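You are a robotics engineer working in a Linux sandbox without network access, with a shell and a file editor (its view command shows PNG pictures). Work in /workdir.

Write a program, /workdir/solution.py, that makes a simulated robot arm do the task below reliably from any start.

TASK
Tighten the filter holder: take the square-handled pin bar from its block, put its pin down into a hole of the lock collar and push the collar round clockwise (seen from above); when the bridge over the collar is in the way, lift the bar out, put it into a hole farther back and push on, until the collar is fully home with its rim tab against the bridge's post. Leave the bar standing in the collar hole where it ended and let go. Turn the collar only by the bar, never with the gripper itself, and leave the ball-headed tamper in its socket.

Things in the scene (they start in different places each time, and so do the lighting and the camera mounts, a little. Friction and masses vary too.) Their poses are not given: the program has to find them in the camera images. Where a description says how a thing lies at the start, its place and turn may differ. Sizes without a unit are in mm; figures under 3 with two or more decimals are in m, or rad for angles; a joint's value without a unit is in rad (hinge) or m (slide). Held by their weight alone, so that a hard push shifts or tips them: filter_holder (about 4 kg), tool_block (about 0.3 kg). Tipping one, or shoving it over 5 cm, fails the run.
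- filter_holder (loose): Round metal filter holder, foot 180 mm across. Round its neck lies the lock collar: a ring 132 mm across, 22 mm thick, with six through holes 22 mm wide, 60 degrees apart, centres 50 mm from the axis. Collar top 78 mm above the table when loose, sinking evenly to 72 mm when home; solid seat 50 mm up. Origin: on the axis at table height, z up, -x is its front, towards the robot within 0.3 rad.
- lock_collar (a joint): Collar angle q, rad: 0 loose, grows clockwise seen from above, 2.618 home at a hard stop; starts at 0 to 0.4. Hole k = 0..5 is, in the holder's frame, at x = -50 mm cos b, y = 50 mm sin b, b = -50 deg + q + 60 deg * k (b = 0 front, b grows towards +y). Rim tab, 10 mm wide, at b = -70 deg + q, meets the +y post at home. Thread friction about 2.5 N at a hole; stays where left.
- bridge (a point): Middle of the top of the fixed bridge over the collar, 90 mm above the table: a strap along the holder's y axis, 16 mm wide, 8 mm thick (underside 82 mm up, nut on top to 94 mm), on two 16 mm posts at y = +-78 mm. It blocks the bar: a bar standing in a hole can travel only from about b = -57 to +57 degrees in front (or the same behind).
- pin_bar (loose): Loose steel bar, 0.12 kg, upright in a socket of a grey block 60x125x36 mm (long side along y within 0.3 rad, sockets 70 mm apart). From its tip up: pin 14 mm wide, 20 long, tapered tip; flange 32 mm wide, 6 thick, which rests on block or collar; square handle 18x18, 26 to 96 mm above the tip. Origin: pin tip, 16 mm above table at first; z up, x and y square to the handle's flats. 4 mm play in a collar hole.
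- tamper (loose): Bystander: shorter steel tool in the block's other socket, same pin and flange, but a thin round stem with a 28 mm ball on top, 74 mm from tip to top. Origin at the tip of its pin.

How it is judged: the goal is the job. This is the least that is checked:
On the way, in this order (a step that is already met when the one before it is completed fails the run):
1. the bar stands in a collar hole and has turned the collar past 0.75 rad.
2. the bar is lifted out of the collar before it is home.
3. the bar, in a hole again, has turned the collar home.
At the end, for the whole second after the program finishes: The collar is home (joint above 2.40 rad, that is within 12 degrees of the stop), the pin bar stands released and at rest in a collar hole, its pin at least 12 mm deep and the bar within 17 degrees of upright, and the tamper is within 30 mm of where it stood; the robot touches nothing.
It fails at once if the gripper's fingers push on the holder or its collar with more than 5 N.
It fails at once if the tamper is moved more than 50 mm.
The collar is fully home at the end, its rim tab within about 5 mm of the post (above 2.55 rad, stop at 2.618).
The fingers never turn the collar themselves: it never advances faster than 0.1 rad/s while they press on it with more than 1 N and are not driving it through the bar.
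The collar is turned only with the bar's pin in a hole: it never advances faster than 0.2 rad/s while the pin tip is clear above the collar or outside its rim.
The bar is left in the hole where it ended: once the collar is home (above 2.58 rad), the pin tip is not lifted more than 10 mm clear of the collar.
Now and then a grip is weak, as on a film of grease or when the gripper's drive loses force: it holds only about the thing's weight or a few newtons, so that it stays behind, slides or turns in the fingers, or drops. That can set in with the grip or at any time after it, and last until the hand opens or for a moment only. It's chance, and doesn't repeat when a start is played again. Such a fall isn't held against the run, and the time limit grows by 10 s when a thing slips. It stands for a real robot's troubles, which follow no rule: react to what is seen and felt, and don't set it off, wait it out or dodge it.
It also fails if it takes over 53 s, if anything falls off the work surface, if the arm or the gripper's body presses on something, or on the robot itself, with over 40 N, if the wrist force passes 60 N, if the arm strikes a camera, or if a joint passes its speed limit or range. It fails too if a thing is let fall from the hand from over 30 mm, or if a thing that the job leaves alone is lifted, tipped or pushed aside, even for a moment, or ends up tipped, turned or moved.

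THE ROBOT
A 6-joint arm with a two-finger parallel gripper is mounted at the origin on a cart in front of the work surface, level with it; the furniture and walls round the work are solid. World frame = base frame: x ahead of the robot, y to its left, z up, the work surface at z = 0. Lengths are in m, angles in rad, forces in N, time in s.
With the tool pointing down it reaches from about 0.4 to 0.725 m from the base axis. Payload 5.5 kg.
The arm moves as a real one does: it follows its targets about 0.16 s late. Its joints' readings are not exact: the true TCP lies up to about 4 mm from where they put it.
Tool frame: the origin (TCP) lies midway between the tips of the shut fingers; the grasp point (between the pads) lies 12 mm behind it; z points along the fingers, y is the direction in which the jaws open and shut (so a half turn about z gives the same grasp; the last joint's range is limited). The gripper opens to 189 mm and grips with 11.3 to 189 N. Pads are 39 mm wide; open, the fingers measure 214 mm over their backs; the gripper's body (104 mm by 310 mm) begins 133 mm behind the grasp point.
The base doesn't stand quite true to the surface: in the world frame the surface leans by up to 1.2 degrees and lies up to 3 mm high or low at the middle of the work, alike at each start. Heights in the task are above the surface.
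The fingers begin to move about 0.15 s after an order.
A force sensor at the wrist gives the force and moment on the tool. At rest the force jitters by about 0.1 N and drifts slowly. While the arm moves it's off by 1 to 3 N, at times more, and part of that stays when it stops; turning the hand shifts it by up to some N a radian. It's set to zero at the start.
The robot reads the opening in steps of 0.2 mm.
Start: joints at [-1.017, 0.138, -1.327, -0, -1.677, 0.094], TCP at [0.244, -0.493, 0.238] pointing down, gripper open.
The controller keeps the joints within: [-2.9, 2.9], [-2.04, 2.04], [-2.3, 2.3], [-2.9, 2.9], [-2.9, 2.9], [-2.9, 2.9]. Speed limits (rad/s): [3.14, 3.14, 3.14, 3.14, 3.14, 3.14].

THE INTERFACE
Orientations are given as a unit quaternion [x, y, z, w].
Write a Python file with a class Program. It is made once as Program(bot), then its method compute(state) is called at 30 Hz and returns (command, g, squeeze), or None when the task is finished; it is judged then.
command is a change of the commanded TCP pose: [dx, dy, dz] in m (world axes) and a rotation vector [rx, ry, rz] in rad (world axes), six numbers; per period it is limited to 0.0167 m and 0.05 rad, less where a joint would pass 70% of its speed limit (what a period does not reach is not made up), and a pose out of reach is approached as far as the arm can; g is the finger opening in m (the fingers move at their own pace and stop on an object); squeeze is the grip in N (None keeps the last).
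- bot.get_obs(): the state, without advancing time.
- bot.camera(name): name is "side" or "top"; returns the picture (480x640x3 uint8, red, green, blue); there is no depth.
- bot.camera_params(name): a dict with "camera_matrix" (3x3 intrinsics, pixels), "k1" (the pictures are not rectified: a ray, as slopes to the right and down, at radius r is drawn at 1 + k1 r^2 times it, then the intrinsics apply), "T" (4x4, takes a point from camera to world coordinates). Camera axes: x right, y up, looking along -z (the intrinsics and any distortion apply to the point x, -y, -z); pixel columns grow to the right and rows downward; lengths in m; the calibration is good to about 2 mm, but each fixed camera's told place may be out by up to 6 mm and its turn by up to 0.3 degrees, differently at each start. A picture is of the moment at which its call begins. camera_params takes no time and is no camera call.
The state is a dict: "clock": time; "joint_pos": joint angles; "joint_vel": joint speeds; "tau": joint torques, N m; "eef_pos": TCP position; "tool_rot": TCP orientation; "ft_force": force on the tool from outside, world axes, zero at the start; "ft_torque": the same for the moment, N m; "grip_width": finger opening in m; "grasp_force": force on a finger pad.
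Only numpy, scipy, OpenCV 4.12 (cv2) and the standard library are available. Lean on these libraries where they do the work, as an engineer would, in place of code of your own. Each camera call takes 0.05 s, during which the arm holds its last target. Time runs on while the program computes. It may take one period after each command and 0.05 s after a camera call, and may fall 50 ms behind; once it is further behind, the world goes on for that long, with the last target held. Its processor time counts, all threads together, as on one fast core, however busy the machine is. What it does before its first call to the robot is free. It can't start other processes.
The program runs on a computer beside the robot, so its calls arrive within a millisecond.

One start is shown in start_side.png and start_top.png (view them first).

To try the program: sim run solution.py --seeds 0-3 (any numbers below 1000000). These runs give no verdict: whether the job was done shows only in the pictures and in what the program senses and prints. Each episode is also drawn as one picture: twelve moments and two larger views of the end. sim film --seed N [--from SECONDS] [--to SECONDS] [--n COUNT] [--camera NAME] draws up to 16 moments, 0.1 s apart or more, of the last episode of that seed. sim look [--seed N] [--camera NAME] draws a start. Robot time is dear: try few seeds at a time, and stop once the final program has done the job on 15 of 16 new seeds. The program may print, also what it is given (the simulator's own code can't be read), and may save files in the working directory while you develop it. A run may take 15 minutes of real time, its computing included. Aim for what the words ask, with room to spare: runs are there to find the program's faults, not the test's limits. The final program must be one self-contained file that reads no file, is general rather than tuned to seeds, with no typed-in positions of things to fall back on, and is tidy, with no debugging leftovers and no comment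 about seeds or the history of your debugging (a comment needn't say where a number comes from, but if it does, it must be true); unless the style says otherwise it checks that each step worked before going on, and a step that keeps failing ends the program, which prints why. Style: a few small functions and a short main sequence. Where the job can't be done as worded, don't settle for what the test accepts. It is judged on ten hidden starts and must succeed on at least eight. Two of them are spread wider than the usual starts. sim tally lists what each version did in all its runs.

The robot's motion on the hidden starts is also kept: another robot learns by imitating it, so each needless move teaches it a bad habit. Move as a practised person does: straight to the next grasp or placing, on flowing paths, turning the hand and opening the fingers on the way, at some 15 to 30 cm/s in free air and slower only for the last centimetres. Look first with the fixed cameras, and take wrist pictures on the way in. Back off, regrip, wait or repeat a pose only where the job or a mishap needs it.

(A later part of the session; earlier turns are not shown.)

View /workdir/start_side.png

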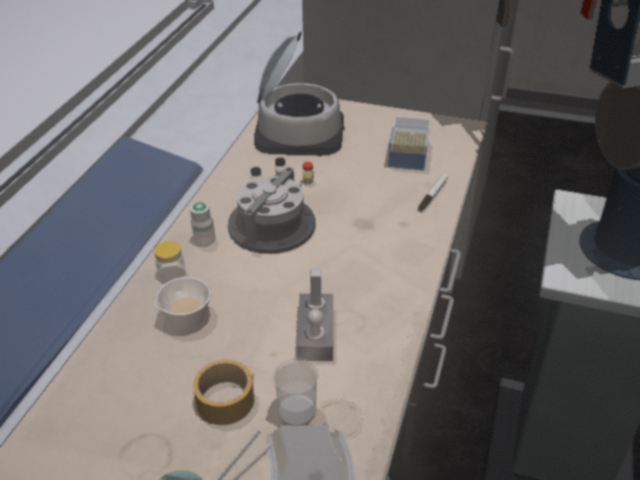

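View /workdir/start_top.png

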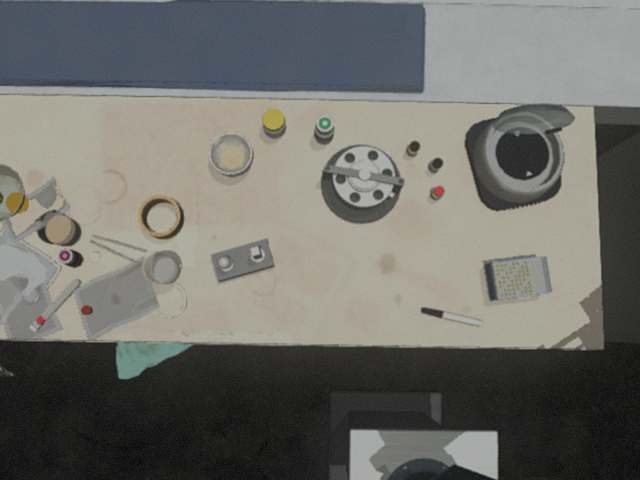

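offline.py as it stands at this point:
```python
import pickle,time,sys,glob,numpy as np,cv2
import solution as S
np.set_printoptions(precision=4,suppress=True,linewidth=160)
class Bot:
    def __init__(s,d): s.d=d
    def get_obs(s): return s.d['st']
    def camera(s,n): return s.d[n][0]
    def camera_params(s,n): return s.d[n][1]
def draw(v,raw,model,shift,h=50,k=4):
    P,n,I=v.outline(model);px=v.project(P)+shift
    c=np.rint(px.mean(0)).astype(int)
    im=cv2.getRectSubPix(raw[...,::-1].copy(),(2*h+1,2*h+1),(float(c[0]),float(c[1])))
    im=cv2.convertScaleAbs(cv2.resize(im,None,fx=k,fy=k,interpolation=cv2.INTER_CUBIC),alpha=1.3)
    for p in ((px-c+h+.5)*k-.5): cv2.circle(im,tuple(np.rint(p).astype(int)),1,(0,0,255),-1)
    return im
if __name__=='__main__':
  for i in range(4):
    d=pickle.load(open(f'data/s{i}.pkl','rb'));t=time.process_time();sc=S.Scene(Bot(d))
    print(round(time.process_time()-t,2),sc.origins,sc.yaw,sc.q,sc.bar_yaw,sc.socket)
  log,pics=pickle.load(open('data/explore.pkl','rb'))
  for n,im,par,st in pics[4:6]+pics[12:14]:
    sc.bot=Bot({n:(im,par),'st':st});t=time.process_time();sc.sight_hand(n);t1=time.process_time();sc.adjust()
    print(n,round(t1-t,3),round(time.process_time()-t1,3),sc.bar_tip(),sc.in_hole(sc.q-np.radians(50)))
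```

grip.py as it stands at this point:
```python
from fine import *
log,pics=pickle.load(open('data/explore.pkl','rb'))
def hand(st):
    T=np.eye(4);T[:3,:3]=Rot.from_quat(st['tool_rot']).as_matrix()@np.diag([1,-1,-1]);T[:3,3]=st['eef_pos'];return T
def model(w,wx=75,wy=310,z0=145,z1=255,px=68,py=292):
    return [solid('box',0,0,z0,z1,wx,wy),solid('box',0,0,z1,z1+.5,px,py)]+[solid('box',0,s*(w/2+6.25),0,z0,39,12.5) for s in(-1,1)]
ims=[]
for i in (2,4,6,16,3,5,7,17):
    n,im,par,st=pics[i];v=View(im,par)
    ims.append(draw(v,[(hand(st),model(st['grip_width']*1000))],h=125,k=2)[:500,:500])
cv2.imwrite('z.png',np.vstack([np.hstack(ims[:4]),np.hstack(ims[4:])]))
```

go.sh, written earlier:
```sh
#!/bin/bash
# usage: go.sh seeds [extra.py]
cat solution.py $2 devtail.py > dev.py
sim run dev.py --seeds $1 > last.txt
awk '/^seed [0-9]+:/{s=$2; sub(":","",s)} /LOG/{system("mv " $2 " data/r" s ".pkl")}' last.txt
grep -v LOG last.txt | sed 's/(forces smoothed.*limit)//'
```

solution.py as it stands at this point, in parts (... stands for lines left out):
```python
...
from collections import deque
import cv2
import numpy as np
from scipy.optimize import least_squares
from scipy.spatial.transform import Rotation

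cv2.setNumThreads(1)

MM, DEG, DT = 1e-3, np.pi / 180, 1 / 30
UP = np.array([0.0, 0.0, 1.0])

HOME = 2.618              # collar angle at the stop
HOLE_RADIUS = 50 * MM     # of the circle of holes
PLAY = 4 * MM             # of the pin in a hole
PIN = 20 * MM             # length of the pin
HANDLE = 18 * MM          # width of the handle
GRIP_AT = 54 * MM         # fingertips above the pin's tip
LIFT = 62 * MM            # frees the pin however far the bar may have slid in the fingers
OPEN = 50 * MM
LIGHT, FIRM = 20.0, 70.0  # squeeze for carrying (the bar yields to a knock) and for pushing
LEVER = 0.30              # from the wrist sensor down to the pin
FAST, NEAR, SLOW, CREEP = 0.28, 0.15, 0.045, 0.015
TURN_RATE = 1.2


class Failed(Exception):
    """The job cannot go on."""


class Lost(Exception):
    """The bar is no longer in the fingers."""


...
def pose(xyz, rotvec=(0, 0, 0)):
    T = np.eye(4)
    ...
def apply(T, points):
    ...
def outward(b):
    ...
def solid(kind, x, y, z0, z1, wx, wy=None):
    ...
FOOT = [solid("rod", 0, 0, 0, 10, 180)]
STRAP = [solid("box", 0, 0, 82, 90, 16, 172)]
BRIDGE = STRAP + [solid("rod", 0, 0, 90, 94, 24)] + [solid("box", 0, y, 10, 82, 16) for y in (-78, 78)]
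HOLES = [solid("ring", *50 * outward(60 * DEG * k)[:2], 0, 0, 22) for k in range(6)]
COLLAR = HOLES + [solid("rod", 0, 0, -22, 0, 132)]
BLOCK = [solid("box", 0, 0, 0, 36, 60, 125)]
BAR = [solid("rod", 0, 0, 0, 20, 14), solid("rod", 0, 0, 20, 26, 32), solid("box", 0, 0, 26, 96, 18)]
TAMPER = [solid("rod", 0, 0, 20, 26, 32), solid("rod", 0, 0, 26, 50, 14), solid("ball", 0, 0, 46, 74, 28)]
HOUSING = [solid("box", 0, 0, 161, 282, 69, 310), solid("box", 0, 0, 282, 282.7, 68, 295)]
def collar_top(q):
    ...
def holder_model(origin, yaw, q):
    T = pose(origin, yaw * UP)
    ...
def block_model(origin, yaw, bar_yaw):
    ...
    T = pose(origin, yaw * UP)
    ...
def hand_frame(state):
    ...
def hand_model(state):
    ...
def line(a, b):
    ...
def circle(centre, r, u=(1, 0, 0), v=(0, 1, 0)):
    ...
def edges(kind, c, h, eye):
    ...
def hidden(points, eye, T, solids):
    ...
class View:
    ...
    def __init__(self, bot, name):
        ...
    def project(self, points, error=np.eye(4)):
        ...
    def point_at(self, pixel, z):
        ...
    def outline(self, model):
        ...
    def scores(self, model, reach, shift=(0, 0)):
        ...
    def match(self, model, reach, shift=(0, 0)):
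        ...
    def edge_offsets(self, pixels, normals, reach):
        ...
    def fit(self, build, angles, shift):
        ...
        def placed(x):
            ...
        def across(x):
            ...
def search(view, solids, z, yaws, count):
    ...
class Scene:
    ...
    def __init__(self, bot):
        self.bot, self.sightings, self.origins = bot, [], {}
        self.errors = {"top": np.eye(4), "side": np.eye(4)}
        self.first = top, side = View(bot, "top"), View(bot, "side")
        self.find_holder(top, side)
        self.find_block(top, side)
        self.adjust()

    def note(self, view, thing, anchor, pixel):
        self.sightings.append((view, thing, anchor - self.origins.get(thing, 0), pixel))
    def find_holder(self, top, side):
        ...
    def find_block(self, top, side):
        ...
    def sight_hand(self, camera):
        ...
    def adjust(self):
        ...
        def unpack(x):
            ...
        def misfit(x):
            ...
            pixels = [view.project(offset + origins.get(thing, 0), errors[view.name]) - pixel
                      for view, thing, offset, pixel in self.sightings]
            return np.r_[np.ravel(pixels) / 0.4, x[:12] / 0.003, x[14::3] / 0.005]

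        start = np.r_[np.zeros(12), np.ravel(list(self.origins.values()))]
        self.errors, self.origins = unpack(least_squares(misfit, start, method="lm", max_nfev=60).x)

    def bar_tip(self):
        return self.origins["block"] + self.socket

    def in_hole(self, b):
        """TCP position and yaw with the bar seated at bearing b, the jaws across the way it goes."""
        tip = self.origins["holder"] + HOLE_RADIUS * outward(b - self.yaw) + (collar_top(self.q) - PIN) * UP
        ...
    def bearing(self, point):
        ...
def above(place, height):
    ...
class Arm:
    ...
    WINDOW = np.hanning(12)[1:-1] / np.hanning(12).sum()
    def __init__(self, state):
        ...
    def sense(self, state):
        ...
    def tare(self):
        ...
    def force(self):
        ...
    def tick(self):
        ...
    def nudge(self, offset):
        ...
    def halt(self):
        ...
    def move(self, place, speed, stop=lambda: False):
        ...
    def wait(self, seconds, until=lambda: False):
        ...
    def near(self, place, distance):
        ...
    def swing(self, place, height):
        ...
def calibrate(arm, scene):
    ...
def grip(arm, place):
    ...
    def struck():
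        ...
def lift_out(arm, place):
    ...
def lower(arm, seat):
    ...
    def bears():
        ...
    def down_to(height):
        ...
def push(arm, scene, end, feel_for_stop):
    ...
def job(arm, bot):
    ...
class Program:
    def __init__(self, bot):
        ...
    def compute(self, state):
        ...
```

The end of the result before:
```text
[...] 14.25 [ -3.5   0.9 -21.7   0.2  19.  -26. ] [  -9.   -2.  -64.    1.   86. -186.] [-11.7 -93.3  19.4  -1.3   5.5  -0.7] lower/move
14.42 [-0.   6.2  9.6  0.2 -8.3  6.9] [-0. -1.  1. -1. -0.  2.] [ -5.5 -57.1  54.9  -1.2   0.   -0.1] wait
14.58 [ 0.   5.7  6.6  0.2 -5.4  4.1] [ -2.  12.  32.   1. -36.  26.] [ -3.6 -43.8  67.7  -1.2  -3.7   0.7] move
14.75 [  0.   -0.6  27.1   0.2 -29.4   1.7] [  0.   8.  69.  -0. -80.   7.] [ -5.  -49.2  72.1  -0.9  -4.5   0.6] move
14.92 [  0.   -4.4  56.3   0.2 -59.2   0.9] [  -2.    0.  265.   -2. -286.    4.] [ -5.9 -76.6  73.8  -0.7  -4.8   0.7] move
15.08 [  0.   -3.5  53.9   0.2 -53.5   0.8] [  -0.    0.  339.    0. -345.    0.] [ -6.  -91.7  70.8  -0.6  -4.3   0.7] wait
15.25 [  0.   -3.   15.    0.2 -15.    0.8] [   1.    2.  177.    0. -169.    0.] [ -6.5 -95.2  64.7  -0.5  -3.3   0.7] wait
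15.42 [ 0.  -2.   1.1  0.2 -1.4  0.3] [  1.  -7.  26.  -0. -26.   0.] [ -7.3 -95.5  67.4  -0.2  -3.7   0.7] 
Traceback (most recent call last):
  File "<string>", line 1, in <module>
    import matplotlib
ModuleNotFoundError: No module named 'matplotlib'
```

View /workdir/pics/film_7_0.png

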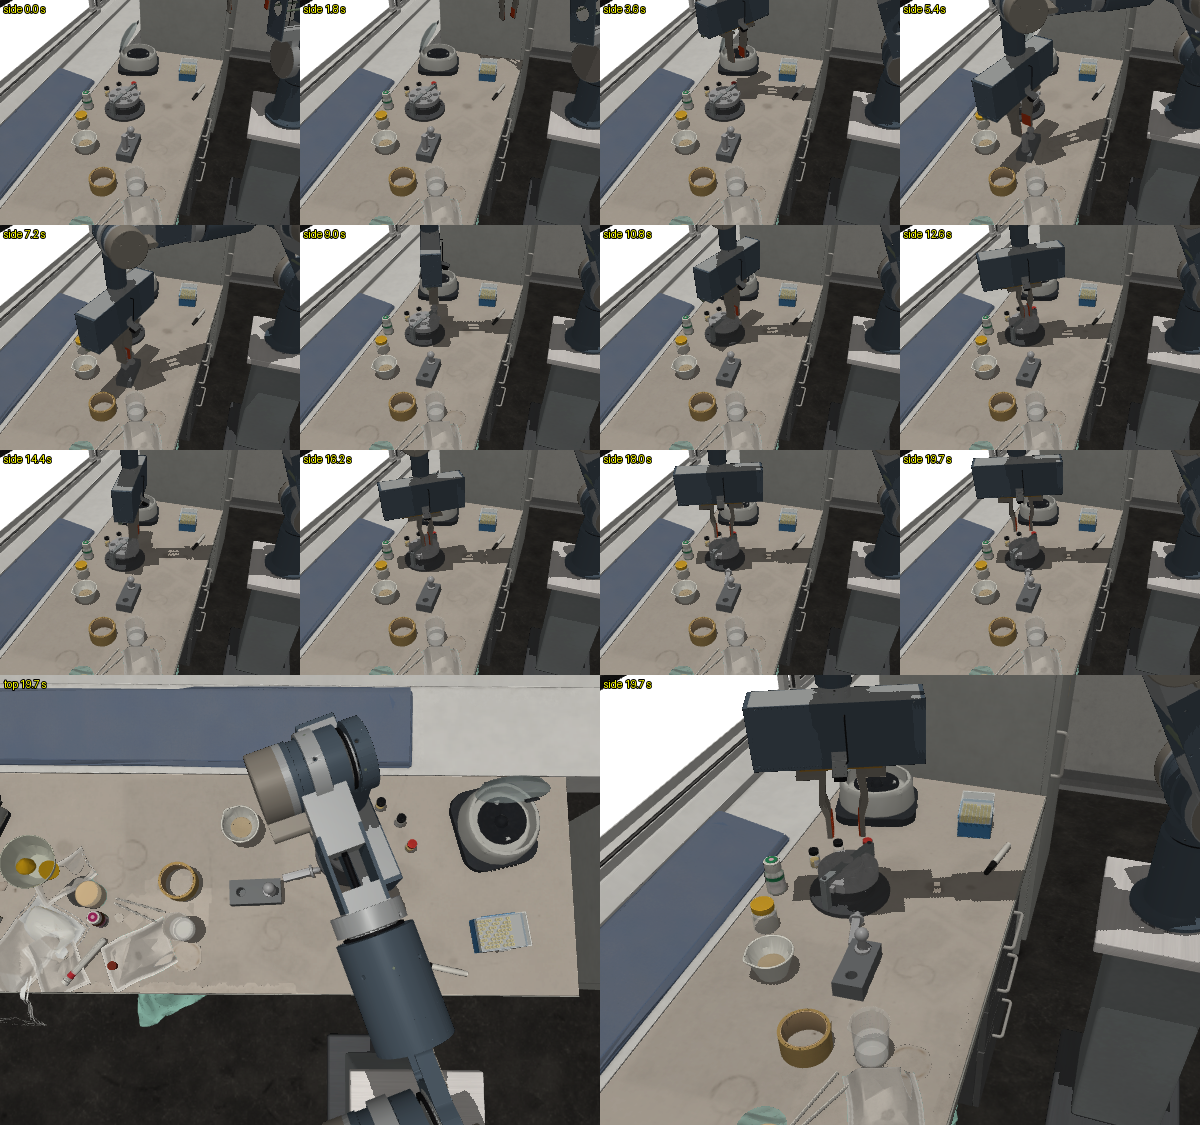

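```bash
cd /workdir; sim film --seed 0 --from 16.9 --to 18.4 --n 16 --camera side; python3 -c "
import pickle,cv2,numpy as np
r=[]
for s in (0,1):
  log,pics=pickle.load(open(f'data/r{s}.pkl','rb'))
  im=pics[-1][1][130:290,200:360,::-1]
  r.append(cv2.convertScaleAbs(cv2.resize(im,None,fx=5,fy=5,interpolation=cv2.INTER_CUBIC),alpha=1.6))
cv2.imwrite('z.png',np.hstack(r))"; ls pics
```

View /workdir/z.png

```text
picture: /workdir/pics/part_0_0.png
film_5_3.png
film_7_0.png
film_7_1.png
look_1.png
part_0_0.png
```

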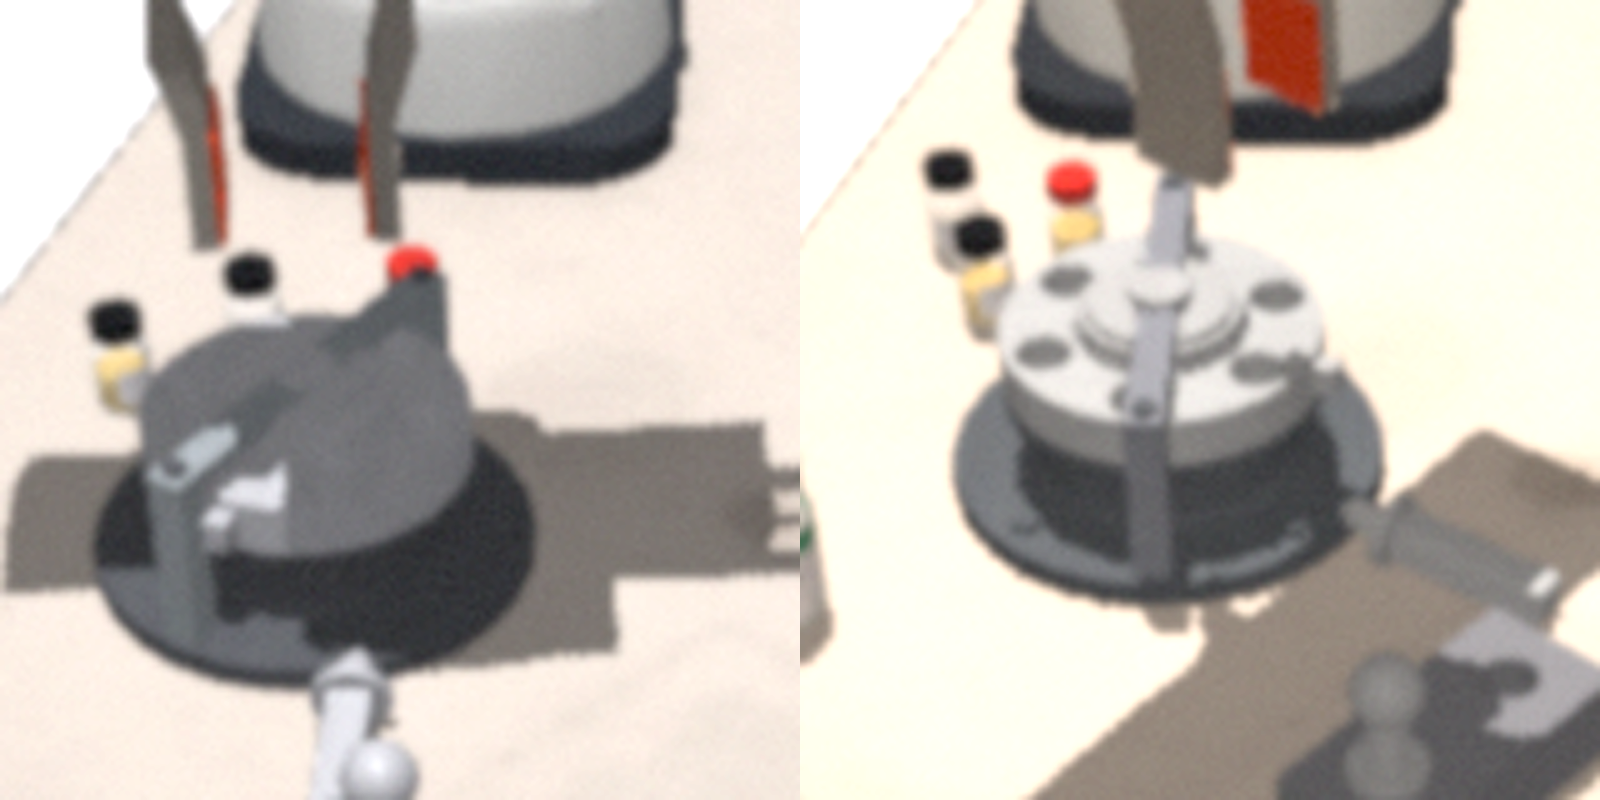

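```bash
cd /workdir; cat > neck.py <<'E'
from offline import *
rows=[]
for i in range(4):
    d=pickle.load(open(f'data/s{i}.pkl','rb'));sc=S.Scene(Bot(d));o=sc.origins['holder']
    row=[]
    for v in sc.first:
        m=S.holder_model(o,sc.yaw,sc.q)
        sh=v.match(m+[(S.pose(o),S.FOOT)],14)[1];_,a,p=v.fit(lambda:m,(),sh);sh=p-v.project(a)
        row.append(draw(v,d[v.name][0],m,sh,25,8));row.append(draw(v,d[v.name][0],m+[(S.pose(o),[S.solid('rod',0,0,77,82,68)])],sh,25,8))
        # radial profile at the collar-top plane
        b=np.radians(np.arange(-50,51,2))-sc.yaw;r=np.arange(24,42,1.)
        for z in (.0775,.082):
            P=np.array([[o+z*S.UP+k*1e-3*S.outward(x) for k in r] for x in b])
            print(i,v.name,z,cv2.remap(v.image,(v.project(P)+sh).astype(np.float32),None,cv2.INTER_CUBIC)[...,0].mean(0).round())
    rows.append(np.hstack(row))
cv2.imwrite('z.png',np.vstack(rows))
E
python3 neck.py
```

View /workdir/z.png

View /workdir/pics/part_0_0.png

```text
0 top 0.0775 [145. 142. 140. 137. 136. 136. 134. 131. 126. 121. 119. 122. 126. 131. 133. 132. 128. 123.]
0 top 0.082 [146. 145. 142. 139. 137. 136. 136. 134. 131. 126. 121. 119. 122. 127. 131. 133. 132. 128.]
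0 side 0.0775 [122. 120. 118. 115. 113. 111. 109. 109. 110. 113. 117. 121. 125. 129. 130. 130. 128. 126.]
0 side 0.082 [129. 128. 126. 125. 124. 123. 121. 119. 115. 112. 109. 109. 111. 115. 119. 123. 125. 126.]
1 top 0.0775 [138. 135. 132. 129. 126. 124. 122. 117. 112. 108. 108. 113. 121. 128. 131. 130. 125. 118.]
1 top 0.082 [139. 138. 135. 132. 128. 126. 124. 121. 116. 111. 108. 109. 115. 123. 129. 130. 127. 122.]
1 side 0.0775 [127. 125. 124. 122. 121. 119. 117. 116. 116. 118. 121. 126. 130. 134. 135. 134. 132. 129.]
1 side 0.082 [136. 133. 131. 129. 127. 127. 126. 125. 123. 120. 117. 116. 117. 119. 122. 124. 125. 125.]
2 top 0.0775 [145. 144. 143. 141. 139. 138. 136. 133. 128. 122. 118. 118. 123. 130. 135. 136. 133. 127.]
2 top 0.082 [145. 145. 144. 142. 140. 138. 137. 135. 130. 124. 119. 117. 120. 127. 133. 136. 135. 130.]
2 side 0.0775 [145. 143. 140. 137. 134. 132. 130. 128. 128. 130. 133. 139. 144. 149. 152. 152. 151. 150.]
2 side 0.082 [151. 149. 147. 144. 142. 140. 138. 136. 133. 130. 129. 130. 134. 138. 141. 144. 147. 148.]
3 top 0.0775 [162. 162. 160. 157. 154. 151. 149. 146. 141. 135. 131. 132. 137. 143. 147. 146. 142. 136.]
3 top 0.082 [162. 162. 161. 158. 155. 152. 150. 147. 143. 137. 132. 131. 135. 141. 146. 146. 143. 138.]
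3 side 0.0775 [120. 119. 118. 116. 114. 112. 110. 109. 110. 111. 114. 118. 121. 124. 125. 124. 122. 119.]
3 side 0.082 [128. 126. 124. 123. 122. 121. 121. 119. 116. 114. 111. 110. 111. 113. 115. 116. 117. 117.]
```

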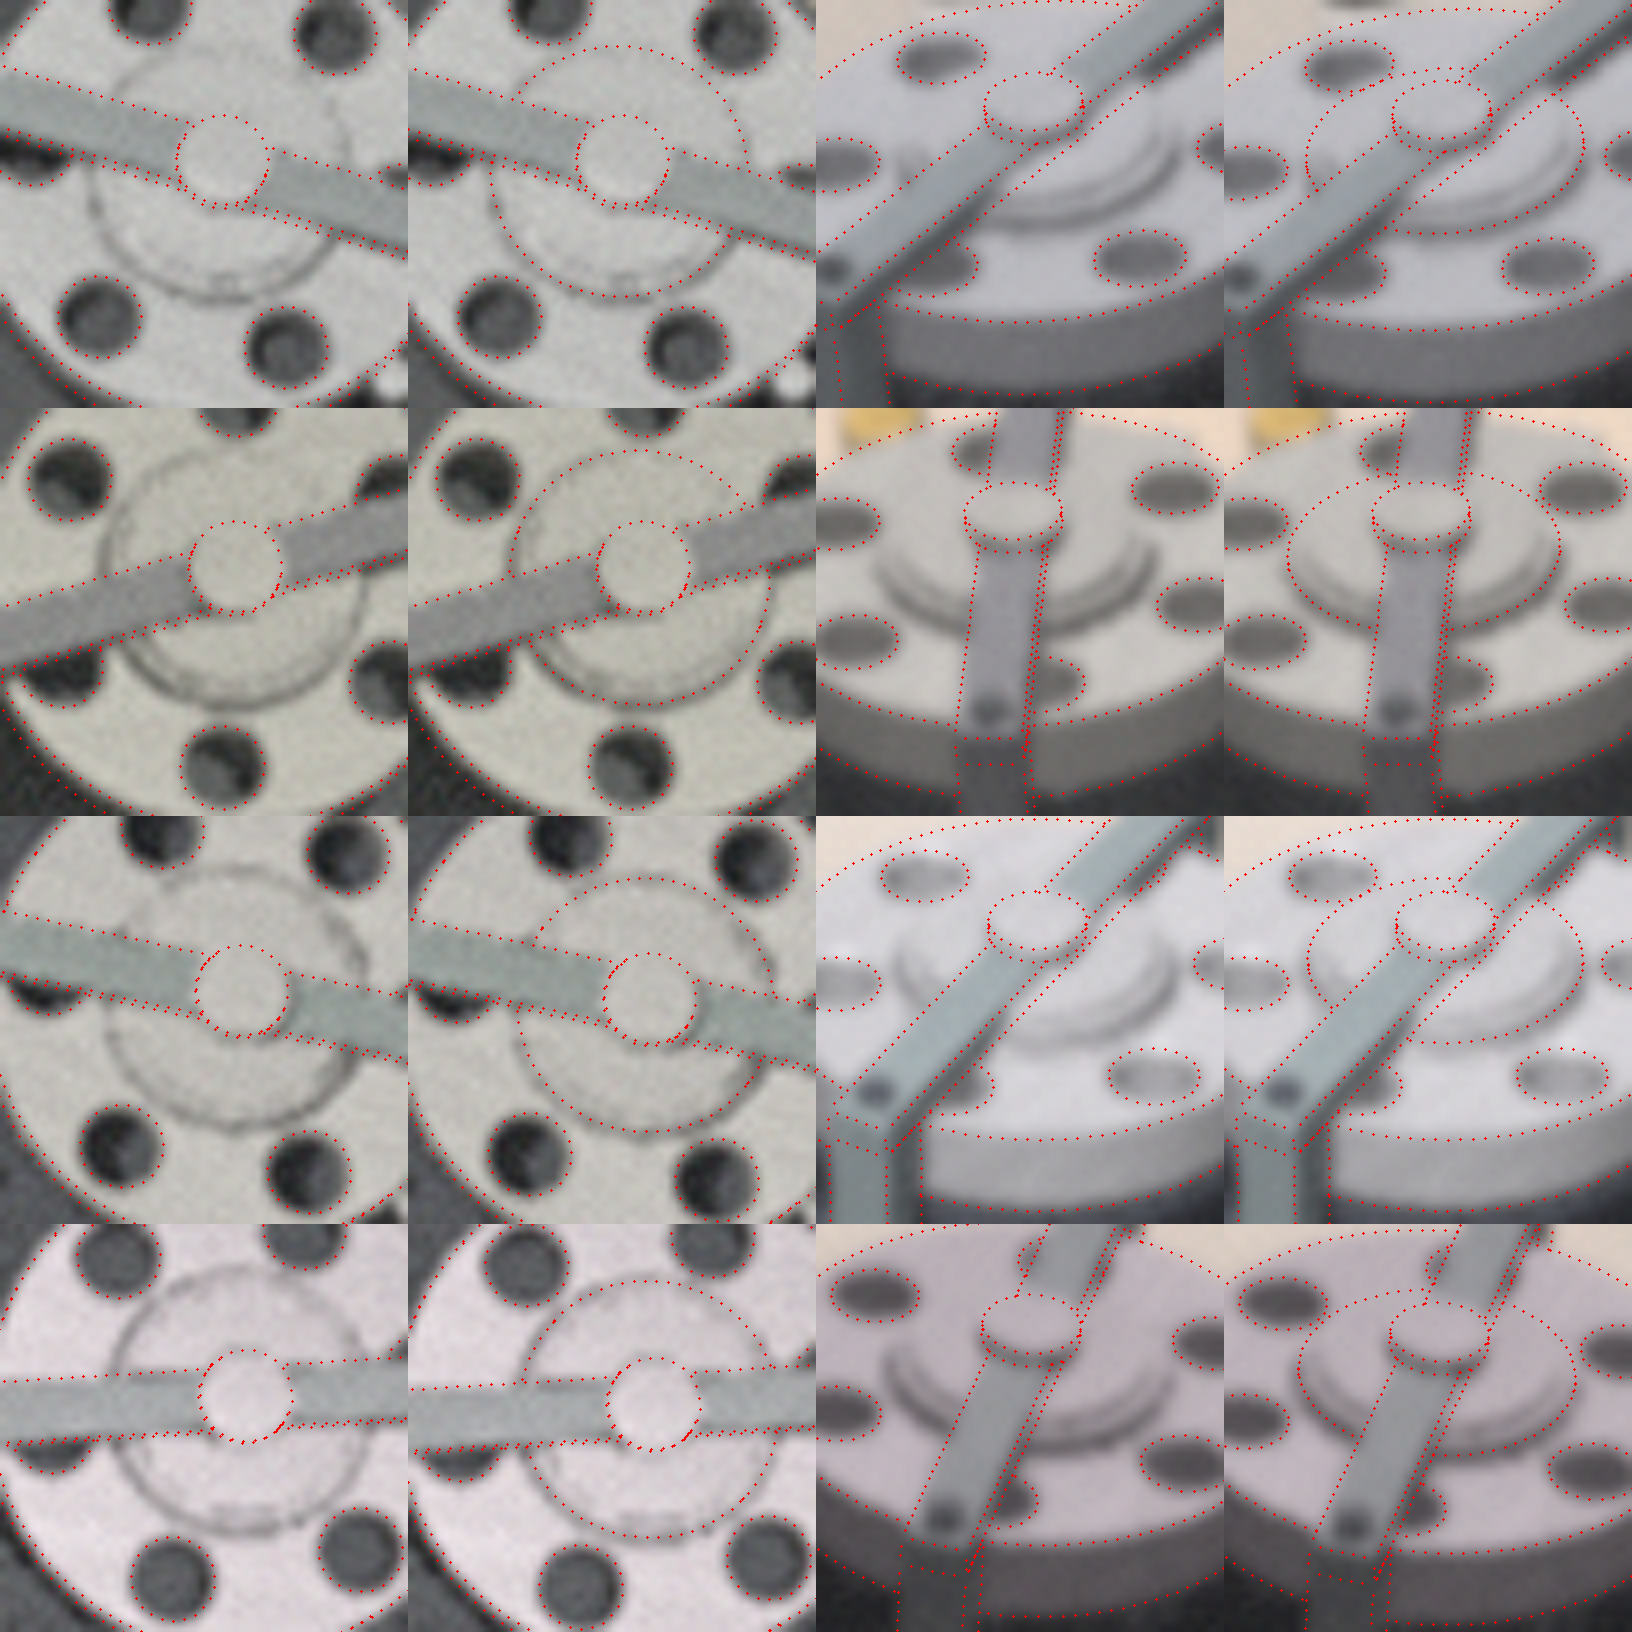

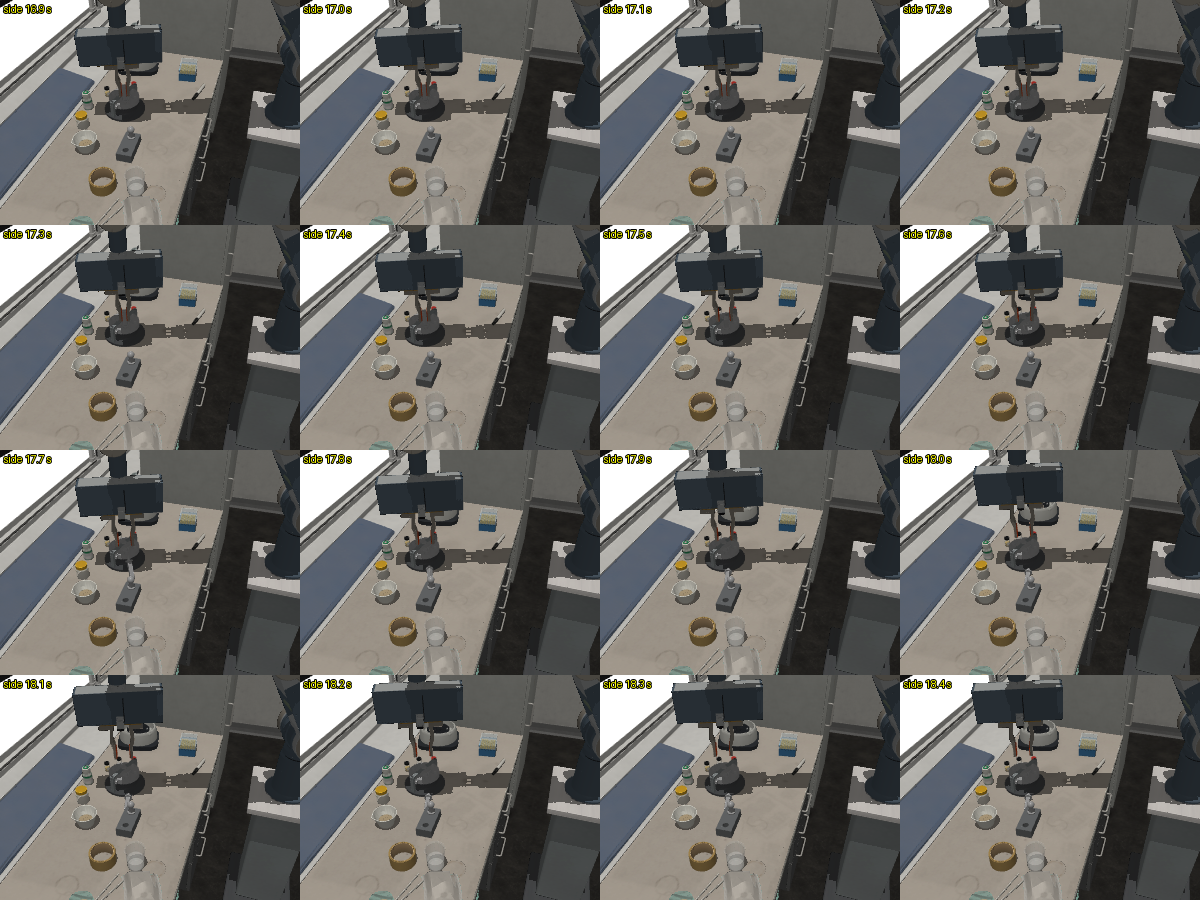

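```bash
cd /workdir; cat > edit1.py <<'E'
s=open('solution.py').read()
head=s[:s.index('    def bar_tip(self):')]
a=head.index('HOME = 2.618');b=head.index('class Failed')
head=head[:a]+'''HOME = 2.618              # collar angle at the stop
HOLE_RADIUS = 50 * MM     # of the circle of holes
PIN_RADIUS = 52.3 * MM    # the pin rides in the hole's outer half, or its flange lands on the neck
LEAD = 3.3 * MM / HOLE_RADIUS  # angle by which the pushing pin is ahead of its hole
PIN = 20 * MM             # length of the pin
HANDLE = 18 * MM          # width of the handle
GRIP_AT = 54 * MM         # fingertips above the pin's tip
LIFT = 62 * MM            # frees the pin however far the bar may have slid in the fingers
OPEN = 50 * MM
LIGHT, FIRM = 16.0, 70.0  # squeeze for carrying (the bar yields to a knock) and for pushing
LEVER = 0.30              # from the wrist sensor down to the pin
FAST, NEAR, PUSH, SLOW, CREEP = 0.28, 0.16, 0.055, 0.035, 0.016
TURN_RATE = 1.4


'''+head[b:]
head=head.replace('''        self.adjust()

    def note''','''        self.adjust()
        self.trim = np.zeros(2)  # outward and upward correction of the hand's place, learnt by touch

    def note''')
tail='''    def in_block(self):
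        """The hand's place (x, y, z, yaw) on the bar in its socket."""
        return np.r_[self.origins["block"] + self.socket + GRIP_AT * UP, self.bar_yaw]

    def in_hole(self, b):
        """The hand's place on the bar seated at bearing b, its jaws closing along the way round."""
        out, up = self.trim + (PIN_RADIUS, collar_top(self.q) - PIN + GRIP_AT)
        return np.r_[self.origins["holder"] + out * outward(b - self.yaw) + up * UP, self.yaw - b]

    def bearing(self, place):
        d = place[:3] - self.origins["holder"]
        return np.arctan2(d[1], -d[0]) + self.yaw

    def off_track(self, place):
        """How far a place lies outside and above the seated bar's circle."""
        b = self.bearing(place)
        d = (place - self.in_hole(b))[:3]
        return np.array([d @ outward(b - self.yaw), d[2]])


# ---------------------------------------------------------------- moving

def above(place, height):
    return place + (0, 0, height, 0)


def beyond(value, band):
    """The part of a force that exceeds the band, up to 5 N."""
    return np.clip(value - np.clip(value, -band, band), -5, 5)


class Arm:
    """Moves the downward tool through places (x, y, z, yaw).

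    A goal runs along straight legs and the command is its running mean, so legs flow together.
    """

    WINDOW = np.hanning(11)[1:-1] / np.hanning(11).sum()

    def __init__(self, state):
        self.wrenches = deque(maxlen=5)
        self.sense(state)
        self.goal, self.sent, self.clock = self.place.copy(), self.place.copy(), None
        self.trail = np.tile(self.goal, (len(self.WINDOW), 1))
        self.opening, self.squeeze, self.holding = OPEN, LIGHT, False
        self.tare()

    def sense(self, state):
        self.state, self.width, frame = state, state["grip_width"], hand_frame(state)
        self.place = np.r_[frame[:3, 3], np.arctan2(frame[1, 0], frame[0, 0])]
        torque = state["ft_torque"]
        self.wrenches.append(np.array([-torque[1] / LEVER, torque[0] / LEVER, state["ft_force"][2]]))

    def tare(self):
        self.zero = np.mean(self.wrenches, axis=0)

    def force(self):
        """Force on the pin. Its level part is taken from the moment, which drifts far less."""
        return self.wrenches[-1] - self.zero

    def tick(self):
        """Advance by one period, making up the time that a picture has taken."""
        if self.holding and self.width < HANDLE - 4 * MM:
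            self.holding = False
            raise Lost
        self.trail = np.vstack([self.trail[1:], self.goal])
        now = self.state["clock"]
        self.clock = now if self.clock is None or now - self.clock > 6 * DT else self.clock + DT
        if now - self.clock < 0.9 * DT:
            step = np.clip(self.WINDOW @ self.trail - self.sent, -0.049, 0.049)
            step[:3] /= max(1, np.linalg.norm(step[:3]) / 0.016)
            self.sent += step
            yield np.r_[step[:3], 0, 0, step[3]], self.opening, self.squeeze

    def nudge(self, offset):
        """Shift the motion under way at once."""
        self.goal = self.goal + np.r_[offset, 0]
        self.trail += np.r_[offset, 0]

    def halt(self):
        self.goal = self.place.copy()
        self.trail[:] = self.goal

    def move(self, place, speed, stop=lambda: False):
        """Run the goal to place; returns True if stop() cuts that short."""
        leg = place - self.goal
        ticks = max(1, round(max(np.linalg.norm(leg[:3]) / speed, abs(leg[3]) / TURN_RATE) / DT))
        for _ in range(ticks):
            if stop():
                return True
            self.goal = self.goal + leg / ticks
            yield from self.tick()
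        return False

    def wait(self, seconds, until=lambda: False):
        for _ in range(round(seconds / DT)):
            if until():
                return True
            yield from self.tick()
        return until()

    def travel(self, place):
        """Go straight to place, but bend round the base, and do any rising early."""
        start = self.goal
        length = np.linalg.norm((place - start)[:2])
        closest = min(0.43, np.hypot(*start[:2]), np.hypot(*place[:2]))
        legs = max(1, round(length / (6 * FAST * DT)))
        for u in np.arange(1, legs + 1) / legs:
            point = start + u * (place - start)
            point[:2] *= max(1, closest / np.hypot(*point[:2]))
            point[2] = max(point[2], place[2])
            yield from self.move(point, FAST)


# ---------------------------------------------------------------- the job

def come_in(arm, scene, place):
    """Travel to above place, and sight the hand with both cameras as it starts down."""
    yield from arm.travel(above(place, 90 * MM))
    yield from arm.move(above(place, 65 * MM), 0.1)
    scene.sight_hand("top")
    yield from arm.move(above(place, 55 * MM), 0.1)
    scene.sight_hand("side")
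    scene.adjust()


def grip(arm, place):
    """Open, bring the fingers round the handle of the bar standing at place, and close."""
    arm.holding, arm.opening, arm.squeeze = False, OPEN, LIGHT
    yield from arm.wait(1, lambda: arm.width > OPEN - 15 * MM)
    arm.tare()
    if arm.goal[2] > place[2] + 50 * MM:
        yield from arm.move(above(place, 45 * MM), NEAR)
    if (yield from arm.move(place, 0.75 * NEAR, lambda: arm.force()[2] > 12)):
        raise Failed("the fingers struck something on the way down to the handle")
    yield from arm.wait(0.6, lambda: np.linalg.norm((arm.place - place)[:3]) < 7 * MM)
    arm.opening = 0.0
    yield from arm.wait(1.2, lambda: arm.width < HANDLE + MM and arm.state["grasp_force"] > 1)
    yield from arm.wait(2 * DT)
    if abs(arm.width - HANDLE) > 4 * MM:
        raise Failed(f"the fingers closed to {arm.width / MM:.0f} mm, not on the handle")
    arm.holding = True


def lift_out(arm, place, height):
    """Lift the bar that stands at place; if it stays behind, take it again."""
    for _ in range(4):
        arm.squeeze = LIGHT
        try:
            yield from arm.move(above(place, 8 * MM), 2 * SLOW)
            yield from arm.move(above(place, height), NEAR)
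            yield from arm.wait(0.5, lambda: arm.place[2] > place[2] + 38 * MM)
            return
        except Lost:
            print("the bar stayed behind: gripping it again")
            yield from grip(arm, place)
    raise Failed("the bar keeps slipping out of the fingers")


def touch_down(arm, seat_z):
    """Lower the bar until it bears, giving way sideways; returns the force then, or None."""
    def bears():
        if arm.place[2] < seat_z + PIN:
            arm.nudge(0.04 * MM * beyond(arm.force(), 1.5) * (1, 1, 0))
        return arm.force()[2] > 4

    for height, speed in ((7 * MM, SLOW), (-7 * MM, CREEP)):
        rest = seat_z + height - arm.goal[2]
        if rest < 0 and (yield from arm.move(above(arm.goal, rest), speed, bears)):
            break
    felt = yield from arm.wait(0.35, bears)
    arm.halt()
    return arm.force() if felt else None


def seat(arm, scene):
    """Set the flange down on the collar. Returns whether the bar bore where it should."""
    out = outward(scene.bearing(arm.goal) - scene.yaw)
    last = np.inf
    for _ in range(4):
        force = yield from touch_down(arm, scene.in_hole(0)[2])
        height = scene.off_track(arm.place)[1]
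        print("touch", force, scene.off_track(arm.place) / MM)
        if force is None or height < 3 * MM or height > last - 1.5 * MM:
            break
        side = force * (1, 1, 0)
        on_taper = height > 12 * MM and np.linalg.norm(side) > 0.4 * force[2]
        last = np.inf if on_taper else height
        arm.nudge(2.5 * MM * (side / np.linalg.norm(side) if on_taper else out) + 3 * MM * UP)
        yield from arm.wait(0.3)
    scene.trim += scene.off_track(arm.place)
    return force is not None and height < 8 * MM


def push(arm, scene, end, slow_from):
    """Carry the pin round the holder's axis to bearing end, turning the hand with it.

    Returns "done", "stop" (a hard stop), "free" (the pin drives nothing) or "weak" (the jaws gave).
    """
    start = b = scene.bearing(arm.place)
    steer, last_error, loads = np.zeros(4), 0, []
    for _ in range(round(5 / DT)):
        at, force = scene.bearing(arm.place), arm.force()
        out = outward(at - scene.yaw)
        load = force @ np.cross(UP, out)
        loads.append(load)
        driving = max(loads) > 1
        if arm.width > HANDLE + 1.5 * MM:
            return "weak"
        if load > np.clip(np.median(loads), 2.5, 5) + 5 + 0.5 * max(force[2], 0):
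            return "stop"
        if not driving and at > start + 13 * DEG:
            return "free"
        if at > end:
            return "done"
        if force[2] < 6:
            arm.squeeze = FIRM
        # Joint friction pulls the hand off the circle: steer it back, but give way to hard contact.
        scene.trim[0] += 0.03 * MM * beyond(force @ out, 2.5)
        error = (0, 2 * MM - (at - start) * 6 * MM / HOME) - scene.off_track(arm.place)
        offset = (0.17 * error + 0.7 * (error - last_error)) @ np.array([out, UP])
        arm.nudge(offset)
        steer[:3] += offset
        last_error = error
        b = min(end + 10 * DEG, b + (CREEP if b > slow_from else PUSH) / HOLE_RADIUS * DT)
        arm.goal = scene.in_hole(b) + steer
        yield from arm.tick()
    return "weak"


def regrip(arm, scene):
    """Take a fresh grip on the bar standing in the collar."""
    print("the grip is not sound: gripping again")
    scene.trim[1] = 0
    yield from grip(arm, scene.in_hole(scene.bearing(arm.goal)))


def drive(arm, scene, hole):
    """Push on the hole that is at the given bearing, as far as the bridge allows or home.

    Returns "home", "bridge", or "free" if the pin turns out not to be in the hole.
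    """
    home = hole + HOME - scene.q
    last = home < 46 * DEG
    for _ in range(4):
        outcome = yield from push(arm, scene, home + LEAD + 8 * DEG if last else 35 * DEG, home - 3 * DEG)
        arm.halt()
        print("push", outcome, HOME + scene.bearing(arm.place) - LEAD - home, scene.off_track(arm.place) / MM, scene.trim / MM, arm.force())
        if outcome == "free":
            return outcome
        hole = max(hole, scene.bearing(arm.place) - LEAD + (2 * DEG if outcome == "done" else 0))
        scene.q = HOME + hole - home
        if outcome == "done" and not last:
            return "bridge"
        ease = scene.in_hole(scene.bearing(arm.place) - LEAD)
        yield from arm.move(np.r_[ease[:2], arm.place[2:]], SLOW)
        if outcome == "stop" and scene.q > HOME - 0.12:
            return "home"
        yield from regrip(arm, scene)
    raise Failed("the collar cannot be pushed on")


def stroke(arm, scene, hole):
    """Put the pin into the hole at the given bearing and push. Returns whether the collar is home."""
    trim = scene.trim.copy()
    for out, along in ((0, 0), (-6, 0), (6, 0), (-2, 7), (-2, -7), (-12, 0), (12, 0)):
        scene.trim = trim + (out * MM, 0)
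        place = scene.in_hole(hole + along * MM / HOLE_RADIUS)
        yield from arm.move(above(place, PIN + 12 * MM), 0.6 * NEAR)
        arm.tare()
        sound = yield from seat(arm, scene)
        outcome = yield from drive(arm, scene, scene.bearing(place))
        if outcome != "free":
            if outcome == "bridge" and not sound:
                yield from regrip(arm, scene)
            return outcome == "home"
        print("the pin missed the hole")
        arm.squeeze = LIGHT
        yield from arm.move(above(arm.goal, 10 * MM), NEAR)
    raise Failed("the pin does not find the hole")


def let_go(arm, scene):
    yield from seat(arm, scene)
    arm.holding, arm.opening = False, OPEN
    if not (yield from arm.wait(1, lambda: arm.width > HANDLE + 6 * MM)):
        raise Failed("the fingers do not open")
    yield from arm.move(above(arm.goal, 70 * MM), NEAR)
    yield from arm.wait(0.45)


def rear_hole(scene):
    """Bearing of the hole that is farthest back and still clear of the bridge."""
    return (scene.q + 5 * DEG) % (60 * DEG) - 55 * DEG


def job(arm, bot):
    scene = Scene(bot)
    yield from come_in(arm, scene, scene.in_block())
    yield from grip(arm, scene.in_block())
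    yield from lift_out(arm, scene.in_block(), 95 * MM)
    yield from come_in(arm, scene, scene.in_hole(rear_hole(scene)))
    while not (yield from stroke(arm, scene, rear_hole(scene))):
        yield from lift_out(arm, scene.in_hole(scene.bearing(arm.goal)), LIFT)
        yield from arm.move(above(scene.in_hole(rear_hole(scene)), LIFT - 10 * MM), NEAR)
    yield from let_go(arm, scene)
    print("the collar is home")


class Program:
    def __init__(self, bot):
        self.arm = Arm(bot.get_obs())
        self.steps = job(self.arm, bot)

    def compute(self, state):
        self.arm.sense(state)
        try:
            return next(self.steps, None)
        except Failed as reason:
            print("giving up:", reason)
        except Lost:
            print("giving up: the bar has dropped")
        return None
'''
open('solution.py','w').write(head+tail)
E
python3 edit1.py; ./go.sh 0-3
cat > ends.py <<'E'
import pickle,cv2,sys,numpy as np
from offline import *
r=[]
for s in sys.argv[1:]:
  log,pics=pickle.load(open(f'data/r{s}.pkl','rb'))
  n,im,par,st=pics[-1];v=S.View(Bot({n:(im,par),'st':st}),n)
  c=v.project(np.r_[st['eef_pos'][:2],.08]+[.02,-.02,0])
  im=cv2.getRectSubPix(im[...,::-1].copy(),(130,130),tuple(map(float,c)))
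  im=cv2.convertScaleAbs(cv2.resize(im,None,fx=3,fy=3,interpolation=cv2.INTER_CUBIC),alpha=1.5)
  cv2.putText(im,s,(5,25),0,.9,(0,0,255),2);r.append(im)
while len(r)%4:r.append(r[0]*0)
cv2.imwrite('z.png',np.vstack([np.hstack(r[i:i+4]) for i in range(0,len(r),4)]))
E
python3 ends.py 0 1 2 3
```

View /workdir/z.png

```text
seed 0: ran (18.45 s, 0.52 s of it while the program computed)
  peaks : {'wrist_N': 13.07, 'joint_speed': 0.47}
  printed:
    touch [-1.   -0.13  4.14] [-0.03  2.52]
    push done 1.434871558785325 [-0.73 -0.65] [-0.15  2.52] [ 0.29 -4.8   0.58]
    touch [-1.61 -0.02  8.08] [-0.03 -0.16]
    push stop 2.644862491512642 [-0.35 -0.98] [-0.77  2.36] [-5.91 -7.    0.66]
    touch [-2.37 -1.87  5.12] [-0.32  1.01]
    the collar is home
seed 1: ran (23.35 s, 0.58 s of it while the program computed)
  peaks : {'wrist_N': 13.72, 'joint_speed': 0.54}
  printed:
    touch [-1.41 -1.41  6.96] [ 0.  -0.7]
    push done 1.4274200945522133 [-1.01 -1.17] [-0.61 -0.7 ] [ 1.68 -4.53 -2.5 ]
    touch [-0.91 -0.29  5.58] [-0.01  9.59]
    touch [-1.32 -0.23  6.45] [ 2.18 -0.2 ]
    push done 2.760859656178893 [-0.27 -1.01] [ 0.28 -0.9 ] [-5.   -6.14  3.07]
    the grip is not sound: gripping again
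    push done 2.7610712679560145 [-0.21  1.84] [0.27 0.  ] [-1.08 -7.3  -1.35]
    the grip is not sound: gripping again
    push done 2.7614250948761945 [-0.39  1.8 ] [0.26 0.  ] [-0.26 -7.01 -0.37]
    the grip is not sound: gripping again
    push done 2.759245586106054 [-0.48  1.81] [0.26 0.  ] [-1.6  -2.71 -0.86]
    the grip is not sound: gripping again
    giving up: the collar cannot be pushed on
seed 2: ran (25.51 s, 0.64 s of it while the program computed)
  peaks : {'wrist_N': 23.33, 'joint_speed': 0.48}
  printed:
    touch [-1.52 -0.66  8.23] [-0.02  0.32]
    push done 1.4373216226169976 [-0.61 -0.45] [-0.3   0.32] [ 0.25 -4.96 -1.34]
    touch [-1.47  0.29  7.96] [-0.    5.26]
    touch [0.64 0.42 4.84] [3.24 5.43]
    push done 2.7605777836902865 [-0.35 -0.95] [0.94 5.75] [-7.35 -3.12  4.2 ]
    the grip is not sound: gripping again
    push done 2.761759760936929 [-1.07  0.84] [1.73 0.  ] [-5.35  2.49  6.68]
    the grip is not sound: gripping again
    push weak 2.6940825810807167 [-0.15  0.37] [1.73 0.  ] [ 0.15 -0.81 -3.35]
    the grip is not sound: gripping again
    push done 2.760666173227796 [-0.55  1.76] [1.73 0.  ] [-4.07 -4.55 -0.69]
    the grip is not sound: gripping again
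    giving up: the collar cannot be pushed on
seed 3: ran (19.12 s, 0.59 s of it while the program computed)
  peaks : {'wrist_N': 12.47, 'joint_speed': 0.49}
  printed:
    touch [-1.2  -0.49  6.32] [ 0.03 -0.33]
    push done 1.4377138989870961 [-0.52 -0.59] [-0.4  -0.33] [-0.53 -2.99 -1.43]
    touch [-1.01 -0.22  5.69] [0.03 0.17]
    push stop 2.6545024226564946 [-0.23 -0.92] [-0.75 -0.16] [-5.78 -6.98  0.94]
    touch [-1.78  0.08  5.07] [-0.3   1.09]
    the collar is home
seed 0 drawn, picture: /workdir/pics/film_11_0.png
seed 1 drawn, picture: /workdir/pics/film_11_1.png
seed 2 drawn, picture: /workdir/pics/film_11_2.png
seed 3 drawn, picture: /workdir/pics/film_11_3.png
4 run
```

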